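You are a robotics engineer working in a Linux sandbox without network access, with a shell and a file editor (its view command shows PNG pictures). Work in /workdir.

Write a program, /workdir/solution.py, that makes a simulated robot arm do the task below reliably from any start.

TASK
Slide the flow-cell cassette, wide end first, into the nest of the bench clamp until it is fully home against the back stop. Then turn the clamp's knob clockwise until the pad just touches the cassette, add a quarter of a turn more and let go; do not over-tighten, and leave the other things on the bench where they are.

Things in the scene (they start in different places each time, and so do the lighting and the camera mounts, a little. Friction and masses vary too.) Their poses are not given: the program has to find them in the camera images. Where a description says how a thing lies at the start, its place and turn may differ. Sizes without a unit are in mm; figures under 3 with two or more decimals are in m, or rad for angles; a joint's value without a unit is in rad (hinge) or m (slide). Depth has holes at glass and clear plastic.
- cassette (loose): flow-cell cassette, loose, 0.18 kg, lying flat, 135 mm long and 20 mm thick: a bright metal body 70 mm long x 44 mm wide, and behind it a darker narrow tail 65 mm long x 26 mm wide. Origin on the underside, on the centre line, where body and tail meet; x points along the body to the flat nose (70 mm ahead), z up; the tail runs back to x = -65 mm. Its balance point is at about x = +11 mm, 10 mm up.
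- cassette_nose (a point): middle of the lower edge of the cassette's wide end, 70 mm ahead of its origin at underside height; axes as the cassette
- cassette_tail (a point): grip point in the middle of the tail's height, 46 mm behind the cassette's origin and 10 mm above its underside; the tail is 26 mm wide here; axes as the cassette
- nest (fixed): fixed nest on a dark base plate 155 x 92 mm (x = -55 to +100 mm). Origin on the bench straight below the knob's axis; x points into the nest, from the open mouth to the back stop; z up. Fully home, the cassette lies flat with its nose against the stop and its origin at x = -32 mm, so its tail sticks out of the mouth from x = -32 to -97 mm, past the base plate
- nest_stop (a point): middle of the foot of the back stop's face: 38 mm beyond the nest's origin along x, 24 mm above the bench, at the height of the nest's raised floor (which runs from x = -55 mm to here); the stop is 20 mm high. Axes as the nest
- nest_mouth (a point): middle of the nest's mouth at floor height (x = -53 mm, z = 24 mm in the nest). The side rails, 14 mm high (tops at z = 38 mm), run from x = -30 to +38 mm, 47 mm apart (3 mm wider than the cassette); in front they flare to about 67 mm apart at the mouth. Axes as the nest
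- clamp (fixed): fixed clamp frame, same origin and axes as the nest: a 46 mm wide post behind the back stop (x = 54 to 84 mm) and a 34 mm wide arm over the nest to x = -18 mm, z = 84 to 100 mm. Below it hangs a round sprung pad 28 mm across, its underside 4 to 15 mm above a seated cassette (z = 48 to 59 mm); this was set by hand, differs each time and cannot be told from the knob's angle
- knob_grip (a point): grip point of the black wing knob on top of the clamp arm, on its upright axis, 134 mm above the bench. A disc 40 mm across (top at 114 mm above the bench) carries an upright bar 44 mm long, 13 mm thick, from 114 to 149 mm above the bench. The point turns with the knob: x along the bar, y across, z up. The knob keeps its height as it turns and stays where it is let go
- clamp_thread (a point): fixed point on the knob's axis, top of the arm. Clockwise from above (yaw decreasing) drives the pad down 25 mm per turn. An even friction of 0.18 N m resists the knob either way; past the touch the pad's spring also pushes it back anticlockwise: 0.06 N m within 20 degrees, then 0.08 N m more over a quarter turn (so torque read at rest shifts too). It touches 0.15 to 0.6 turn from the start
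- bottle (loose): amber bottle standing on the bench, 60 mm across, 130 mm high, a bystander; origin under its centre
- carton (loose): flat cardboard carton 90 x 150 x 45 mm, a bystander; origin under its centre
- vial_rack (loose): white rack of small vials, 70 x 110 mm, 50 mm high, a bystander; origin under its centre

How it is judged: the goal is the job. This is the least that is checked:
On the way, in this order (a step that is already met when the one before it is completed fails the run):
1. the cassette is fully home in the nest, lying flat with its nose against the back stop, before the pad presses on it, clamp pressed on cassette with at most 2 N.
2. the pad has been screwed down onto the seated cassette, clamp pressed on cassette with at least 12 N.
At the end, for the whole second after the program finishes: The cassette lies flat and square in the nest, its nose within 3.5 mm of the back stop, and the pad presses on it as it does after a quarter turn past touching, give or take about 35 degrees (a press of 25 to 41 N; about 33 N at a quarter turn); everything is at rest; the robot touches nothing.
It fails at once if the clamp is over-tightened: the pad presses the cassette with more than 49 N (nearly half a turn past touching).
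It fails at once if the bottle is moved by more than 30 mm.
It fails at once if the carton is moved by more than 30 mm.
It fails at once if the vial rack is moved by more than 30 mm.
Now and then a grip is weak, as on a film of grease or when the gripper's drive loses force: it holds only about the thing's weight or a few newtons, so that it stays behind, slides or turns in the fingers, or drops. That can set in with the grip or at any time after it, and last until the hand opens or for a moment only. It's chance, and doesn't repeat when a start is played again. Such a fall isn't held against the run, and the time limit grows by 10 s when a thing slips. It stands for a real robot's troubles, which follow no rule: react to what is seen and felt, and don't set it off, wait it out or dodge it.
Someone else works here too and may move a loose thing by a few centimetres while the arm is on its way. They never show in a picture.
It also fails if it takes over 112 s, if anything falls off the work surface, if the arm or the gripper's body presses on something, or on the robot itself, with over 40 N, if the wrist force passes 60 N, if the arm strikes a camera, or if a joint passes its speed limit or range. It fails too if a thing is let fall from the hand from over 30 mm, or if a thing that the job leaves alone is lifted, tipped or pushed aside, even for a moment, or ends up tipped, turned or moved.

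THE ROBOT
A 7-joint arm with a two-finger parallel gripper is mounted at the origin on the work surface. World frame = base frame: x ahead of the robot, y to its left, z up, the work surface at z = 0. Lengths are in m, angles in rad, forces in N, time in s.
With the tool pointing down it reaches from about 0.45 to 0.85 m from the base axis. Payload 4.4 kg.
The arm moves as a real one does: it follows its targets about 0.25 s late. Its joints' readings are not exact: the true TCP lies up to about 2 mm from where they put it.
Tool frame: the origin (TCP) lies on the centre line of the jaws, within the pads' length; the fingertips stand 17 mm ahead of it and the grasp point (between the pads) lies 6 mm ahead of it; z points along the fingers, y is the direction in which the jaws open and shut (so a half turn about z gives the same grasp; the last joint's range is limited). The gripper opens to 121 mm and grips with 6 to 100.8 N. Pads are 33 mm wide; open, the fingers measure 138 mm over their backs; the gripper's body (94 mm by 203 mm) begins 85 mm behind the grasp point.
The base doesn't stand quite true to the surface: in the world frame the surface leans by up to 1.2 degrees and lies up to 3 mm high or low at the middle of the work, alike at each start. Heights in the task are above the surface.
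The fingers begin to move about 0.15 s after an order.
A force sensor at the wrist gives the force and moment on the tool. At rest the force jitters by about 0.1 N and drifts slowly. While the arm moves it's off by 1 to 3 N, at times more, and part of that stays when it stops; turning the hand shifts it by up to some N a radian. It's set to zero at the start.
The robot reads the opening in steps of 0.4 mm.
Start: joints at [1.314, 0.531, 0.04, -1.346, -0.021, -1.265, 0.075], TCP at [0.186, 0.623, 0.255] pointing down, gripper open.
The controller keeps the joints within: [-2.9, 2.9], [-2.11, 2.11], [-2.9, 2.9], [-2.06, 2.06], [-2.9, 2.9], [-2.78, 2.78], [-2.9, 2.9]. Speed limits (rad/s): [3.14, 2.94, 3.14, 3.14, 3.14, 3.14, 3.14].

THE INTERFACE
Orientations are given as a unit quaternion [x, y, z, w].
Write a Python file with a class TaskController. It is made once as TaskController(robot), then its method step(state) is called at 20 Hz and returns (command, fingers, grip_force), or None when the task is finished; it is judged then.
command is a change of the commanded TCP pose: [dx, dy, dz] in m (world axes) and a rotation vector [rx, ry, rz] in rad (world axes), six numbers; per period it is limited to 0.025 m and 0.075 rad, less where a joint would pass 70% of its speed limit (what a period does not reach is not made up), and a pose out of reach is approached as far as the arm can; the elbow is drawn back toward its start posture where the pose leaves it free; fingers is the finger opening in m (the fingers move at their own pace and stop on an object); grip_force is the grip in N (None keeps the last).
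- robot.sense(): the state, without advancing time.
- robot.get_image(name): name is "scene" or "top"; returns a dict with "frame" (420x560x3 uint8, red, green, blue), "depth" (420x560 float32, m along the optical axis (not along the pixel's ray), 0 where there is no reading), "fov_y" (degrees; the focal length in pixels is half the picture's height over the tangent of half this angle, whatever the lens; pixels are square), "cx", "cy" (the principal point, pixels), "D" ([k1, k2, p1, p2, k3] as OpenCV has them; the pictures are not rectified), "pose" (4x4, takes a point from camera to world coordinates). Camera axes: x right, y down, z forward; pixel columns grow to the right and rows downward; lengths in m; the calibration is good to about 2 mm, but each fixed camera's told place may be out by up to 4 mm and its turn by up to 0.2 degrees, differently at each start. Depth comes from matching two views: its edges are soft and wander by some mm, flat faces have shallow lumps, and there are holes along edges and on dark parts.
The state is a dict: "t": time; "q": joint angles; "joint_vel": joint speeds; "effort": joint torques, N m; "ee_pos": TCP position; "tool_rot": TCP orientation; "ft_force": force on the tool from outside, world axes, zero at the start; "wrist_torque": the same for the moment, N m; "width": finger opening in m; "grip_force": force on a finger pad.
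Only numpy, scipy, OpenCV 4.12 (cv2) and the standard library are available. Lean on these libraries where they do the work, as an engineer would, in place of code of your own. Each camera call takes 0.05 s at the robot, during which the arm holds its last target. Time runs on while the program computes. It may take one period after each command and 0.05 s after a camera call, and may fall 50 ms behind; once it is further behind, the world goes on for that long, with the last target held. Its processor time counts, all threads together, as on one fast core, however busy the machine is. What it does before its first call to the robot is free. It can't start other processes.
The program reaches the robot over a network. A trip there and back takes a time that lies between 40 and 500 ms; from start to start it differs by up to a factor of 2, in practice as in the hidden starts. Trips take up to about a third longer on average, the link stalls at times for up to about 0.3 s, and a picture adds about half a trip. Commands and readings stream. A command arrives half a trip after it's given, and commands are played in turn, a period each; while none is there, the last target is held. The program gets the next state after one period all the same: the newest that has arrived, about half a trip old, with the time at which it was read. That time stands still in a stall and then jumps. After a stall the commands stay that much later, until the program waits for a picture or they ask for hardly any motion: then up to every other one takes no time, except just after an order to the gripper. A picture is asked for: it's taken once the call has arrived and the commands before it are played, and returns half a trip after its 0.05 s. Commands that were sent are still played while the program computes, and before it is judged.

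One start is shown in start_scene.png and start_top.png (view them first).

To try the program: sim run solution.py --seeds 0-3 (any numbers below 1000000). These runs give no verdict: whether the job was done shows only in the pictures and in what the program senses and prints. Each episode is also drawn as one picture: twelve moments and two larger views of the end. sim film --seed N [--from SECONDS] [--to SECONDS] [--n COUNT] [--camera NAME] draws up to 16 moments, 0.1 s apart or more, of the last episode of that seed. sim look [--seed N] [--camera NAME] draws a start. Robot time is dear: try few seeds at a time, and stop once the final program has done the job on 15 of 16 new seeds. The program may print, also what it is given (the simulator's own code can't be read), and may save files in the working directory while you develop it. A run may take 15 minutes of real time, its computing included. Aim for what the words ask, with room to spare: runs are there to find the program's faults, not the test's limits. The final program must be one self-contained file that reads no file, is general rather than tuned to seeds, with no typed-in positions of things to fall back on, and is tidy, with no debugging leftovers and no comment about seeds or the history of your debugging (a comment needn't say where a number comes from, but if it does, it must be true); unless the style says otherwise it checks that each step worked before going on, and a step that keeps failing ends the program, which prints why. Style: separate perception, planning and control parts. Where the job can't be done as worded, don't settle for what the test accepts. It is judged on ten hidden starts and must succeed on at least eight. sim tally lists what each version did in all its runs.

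View /workdir/start_scene.png

View /workdir/start_top.png

```bash
cd /workdir; ls -la; sim --help; sim run --help; sim look --help; sim film --help; nproc; python3 -V; python3 -c "import matplotlib"
```

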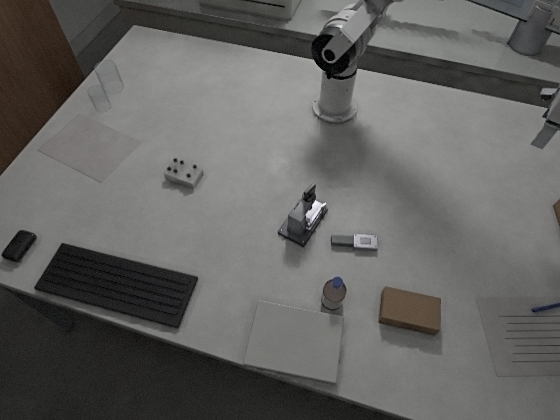

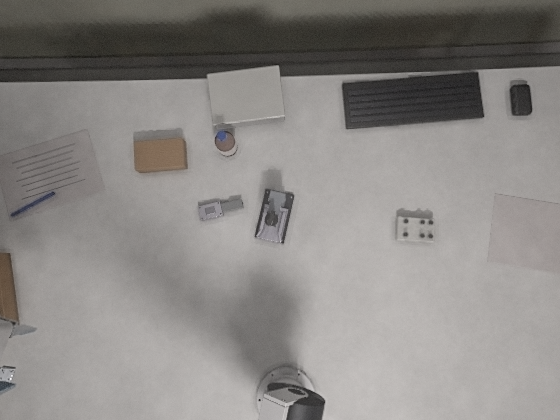

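```text
total 568
drwxr-xr-x  3 agent agent   4096 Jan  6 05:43 .
drwxr-xr-x 23 root  root    4096 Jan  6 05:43 ..
drwxr-xr-x  2 agent agent   4096 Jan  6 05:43 pics
-rw-r--r--  1 agent agent 287284 Jan  1  1970 start_scene.png
-rw-r--r--  1 agent agent 274839 Jan  1  1970 start_top.png
usage: sim [-h] {run,look,film,tally} ...

positional arguments:
  {run,look,film,tally}

options:
  -h, --help            show this help message and exit
usage: sim run [-h] [--seeds SEEDS] [--film] program

positional arguments:
  program

options:
  -h, --help     show this help message and exit
  --seeds SEEDS
  --film
usage: sim look [-h] [--seed SEED] [--camera CAMERA]

options:
  -h, --help       show this help message and exit
  --seed SEED
  --camera CAMERA
usage: sim film [-h] [--seed SEED] [--from START] [--to STOP] [--n N]
                [--camera CAMERA]

options:
  -h, --help       show this help message and exit
  --seed SEED
  --from START
  --to STOP
  --n N
  --camera CAMERA
4
Python 3.13.15
Traceback (most recent call last):
  File "<string>", line 1, in <module>
    import matplotlib
ModuleNotFoundError: No module named 'matplotlib'
```

```bash
cd /workdir; mkdir -p data; cat > grab.py <<'E'
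import numpy as np, pickle, time, os
class TaskController:
    def __init__(s, robot):
        s.r=robot
    def step(s, st):
        out={'st':st,'top':[], 'scene':[]}
        for i in range(4):
            for n in ('top','scene'):
                out[n].append(s.r.get_image(n))
        print(st, s.r.sense()['t'])
        k=len(os.listdir('/workdir/data'))
        pickle.dump(out,open('/workdir/data/g%d.pkl'%k,'wb'))
        for n in ('top','scene'):
            print(k,{a:b for a,b in out[n][0].items() if a not in('frame','depth')})
        return None
E
sim run grab.py --seeds 0; ls data pics
```

```text
seed 0: ran (3.38 s)
  peaks (forces smoothed over 0.04 s; joint_speed as a share of its limit): {'wrist_N': 0.03, 'joint_speed': 0.0}
  printed:
    {'t': 0.0, 'q': array([ 1.31428712,  0.53187628,  0.04036647, -1.34648508, -0.02127808,
           -1.26501921,  0.07540514]), 'joint_vel': array([-0.00062941, -0.00032377, -0.00064488,  0.00028298,  0.00010471,
           -0.00023431,  0.0001759 ]), 'effort': array([ 3.44886128e-01, -4.59556692e+01, -1.97840100e+00,  1.67928610e+01,
           -1.00207051e+00,  1.81098736e-02,  6.37262118e-03]), 'ee_pos': array([0.18619109, 0.62240132, 0.25477484]), 'tool_rot': array([ 8.02062383e-01,  5.97239867e-01, -5.76153056e-04,  3.77754721e-04]), 'ft_force': array([0., 0., 0.]), 'wrist_torque': array([-0.00144246, -0.00093304, -0.00216969]), 'grip_force': 0.0, 'width': 0.121072} 2.0083
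    0 {'fov_y': 53.818836733043064, 'cx': 284.55691030744504, 'cy': 206.69974998776868, 'D': array([0.04325123, 0.        , 0.        , 0.        , 0.        ]), 'pose': array([[-0.00593236, -0.9845947 ,  0.17475151,  0.3651226 ],
           [-0.99990185,  0.00362247, -0.01353419, -0.01879846],
           [ 0.01269266, -0.17481465, -0.98451955,  1.24295002],
           [ 0.        ,  0.        ,  0.        ,  1.        ]])}
    0 {'fov_y': 55.380429166494686, 'cx': 280.50791901179406, 'cy': 211.89872091274822, 'D': array([-0.02959451,  0.        ,  0.        ,  0.        ,  0.        ]), 'pose': array([[-0.25300603,  0.82160115, -0.51084195,  1.14705283],
           [ 0.9674391 ,  0.2110136 , -0.13976712,  0.14353538],
           [-0.00703823, -0.5295704 , -0.84823679,  1.07803822],
           [ 0.        ,  0.        ,  0.        ,  1.        ]])}
1 run
data:
g0.pkl

pics:
```

```bash
cd /workdir; sim run grab.py --seeds 1-7 | grep -v '^   '; ls data pics; cat > v.py <<'E'
import pickle,numpy as np,cv2,sys
rows=[]
for k in range(8):
    d=pickle.load(open(f'data/g{k}.pkl','rb'))
    rows.append(np.hstack([d[n][0]['frame'] for n in('top','scene')]))
im=np.vstack([np.hstack(rows[i:i+2]) for i in range(0,8,2)])
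cv2.imwrite('a.png',im[...,::-1])
E
python3 v.py
```

View /workdir/a.png

```text
seed 1: ran (3.99 s)
  peaks (forces smoothed over 0.04 s; joint_speed as a share of its limit): {'wrist_N': 0.03, 'joint_speed': 0.0}
  printed:
seed 2: ran (4.0 s)
  peaks (forces smoothed over 0.04 s; joint_speed as a share of its limit): {'wrist_N': 0.03, 'joint_speed': 0.0}
  printed:
seed 3: ran (4.24 s)
  peaks (forces smoothed over 0.04 s; joint_speed as a share of its limit): {'wrist_N': 0.03, 'joint_speed': 0.0}
  printed:
seed 4: ran (4.18 s)
  peaks (forces smoothed over 0.04 s; joint_speed as a share of its limit): {'wrist_N': 0.03, 'joint_speed': 0.0}
  printed:
seed 5: ran (4.46 s)
  peaks (forces smoothed over 0.04 s; joint_speed as a share of its limit): {'wrist_N': 0.03, 'joint_speed': 0.0}
  printed:
seed 6: ran (3.32 s)
  peaks (forces smoothed over 0.04 s; joint_speed as a share of its limit): {'wrist_N': 0.03, 'joint_speed': 0.0}
  printed:
seed 7: ran (4.1 s)
  peaks (forces smoothed over 0.04 s; joint_speed as a share of its limit): {'wrist_N': 0.03, 'joint_speed': 0.0}
  printed:
7 run
data:
g0.pkl
g1.pkl
g2.pkl
g3.pkl
g4.pkl
g5.pkl
g6.pkl
g7.pkl

pics:
```

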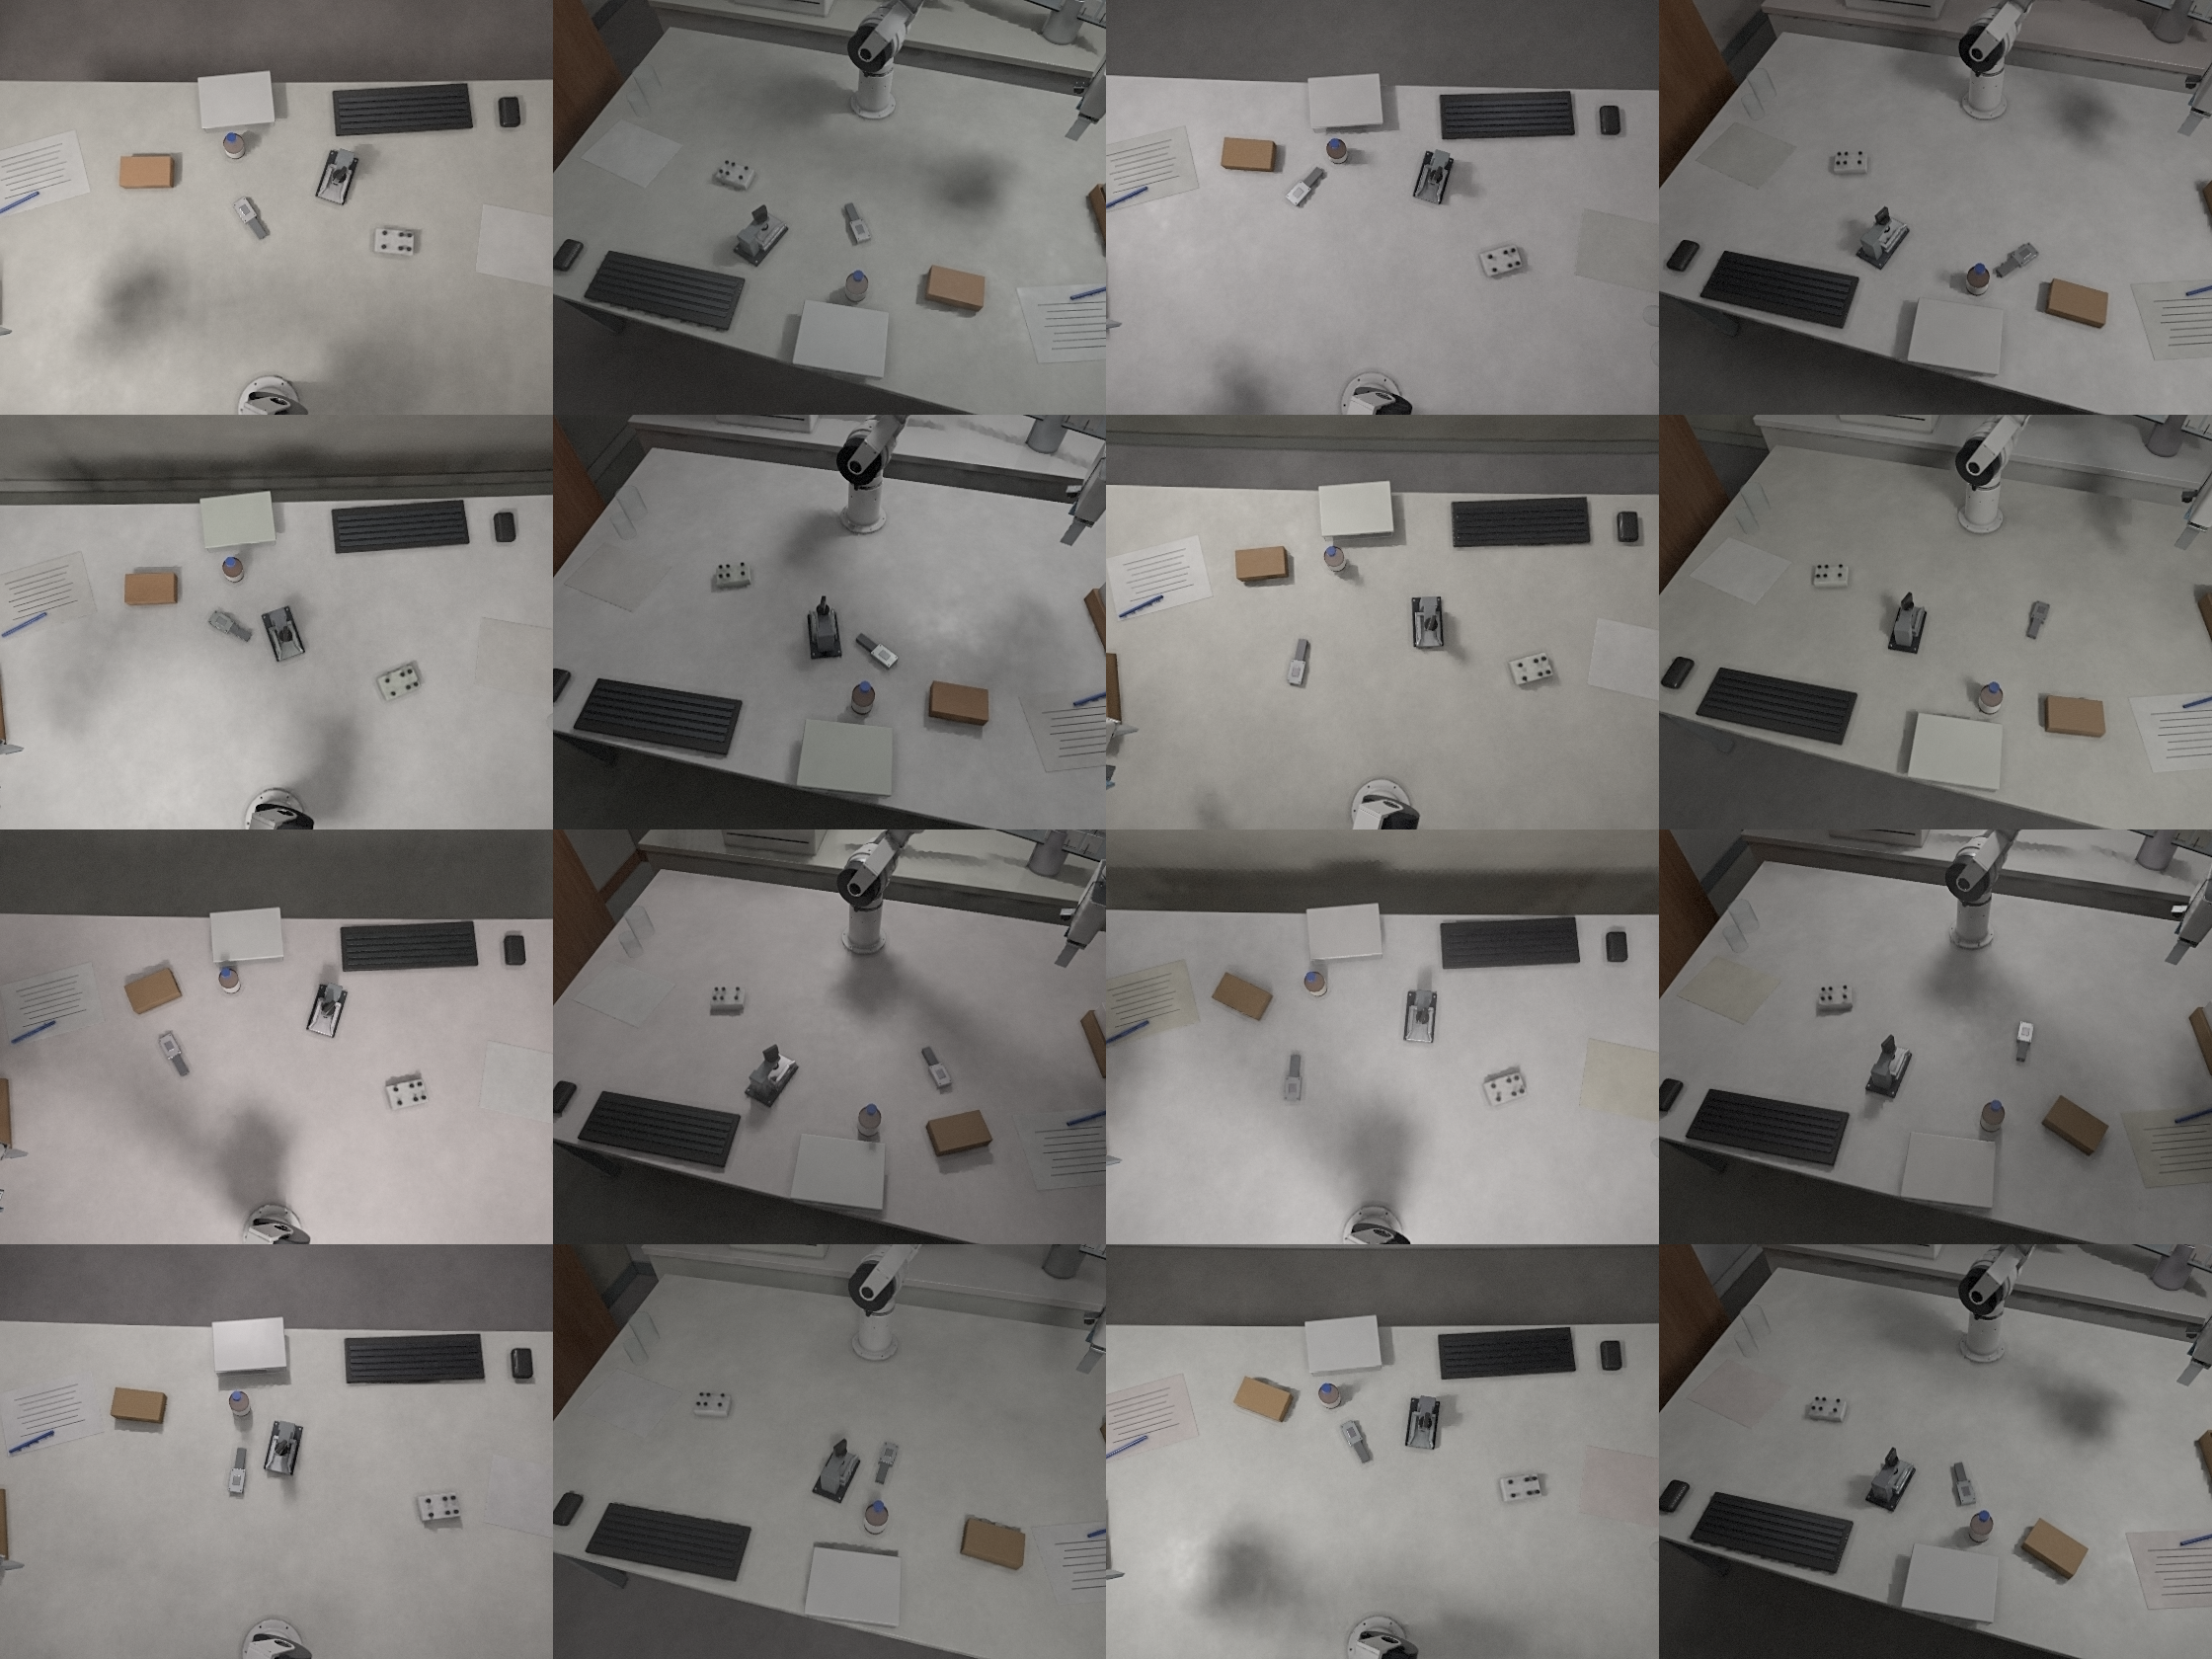

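```bash
cd /workdir; cat > v.py <<'E'
import pickle,numpy as np,cv2,sys
def cloud(im,depth=None):
    f=210/np.tan(np.radians(im['fov_y'])/2);K=np.array([[f,0,im['cx']],[0,f,im['cy']],[0,0,1]])
    u,v=np.meshgrid(np.arange(560.),np.arange(420.))
    n=cv2.undistortPoints(np.dstack([u,v]).reshape(-1,1,2),K,np.array(im['D'])).reshape(420,560,2)
    d=im['depth'] if depth is None else depth
    P=np.dstack([n*d[...,None],d]);return P@im['pose'][:3,:3].T+im['pose'][:3,3]
if __name__=='__main__':
  C={0:((342,180),(770,238),(252,220),(868,226)),2:((286,222),(834,215),(233,213),(888,240)),5:((318,190),(220,240),(190,252),(372,212))}
  rows=[]
  for k,c in C.items():
    d=pickle.load(open(f'data/g{k}.pkl','rb'));r=[];r2=[]
    for n,(u,v) in zip(('top','scene')*2,c):
        u%=560
        im=d[n][0];P=cloud(im)
        z=cv2.applyColorMap(np.clip((P[...,2]+.02)/(.17 if len(r)<2 else .05)*255,0,255).astype('u1'),cv2.COLORMAP_TURBO);z[im['depth']==0]=0
        r.append(cv2.resize(im['frame'][v-40:v+40,u-40:u+40,::-1],None,fx=5,fy=5,interpolation=cv2.INTER_CUBIC))
        r2.append(cv2.resize(z[v-40:v+40,u-40:u+40],None,fx=5,fy=5,interpolation=0))
    rows+= [np.hstack(r),np.hstack(r2)]
    for n in ('top','scene'):
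        a,b=d[n][0]['depth'],d[n][1]['depth'];m=(a>0)&(b>0);m[:150]=0;m[300:]=0
        print(n,np.std((a-b)[m]),np.median(abs(a-b)[m]),np.std(d[n][0]['frame'].astype(float)-d[n][1]['frame']), abs(d[n][0]['pose']-d[n][1]['pose']).max())
  cv2.imwrite('a.png',np.vstack(rows[:4]));cv2.imwrite('b.png',np.vstack(rows[4:]))
E
python3 v.py
```

View /workdir/a.png

View /workdir/b.png

```text
top 0.0038912338 0.0025883913 2.4694392317968274 0.0
scene 0.004095941 0.002642274 2.5321959755906946 0.0
top 0.004011597 0.0026941895 2.520141075138934 0.0
scene 0.0039745825 0.0025951266 2.6821937809285035 0.0
top 0.0039595445 0.0026207566 2.549718972372525 0.0
scene 0.0041183503 0.0026914477 2.7409244448248486 0.0
```

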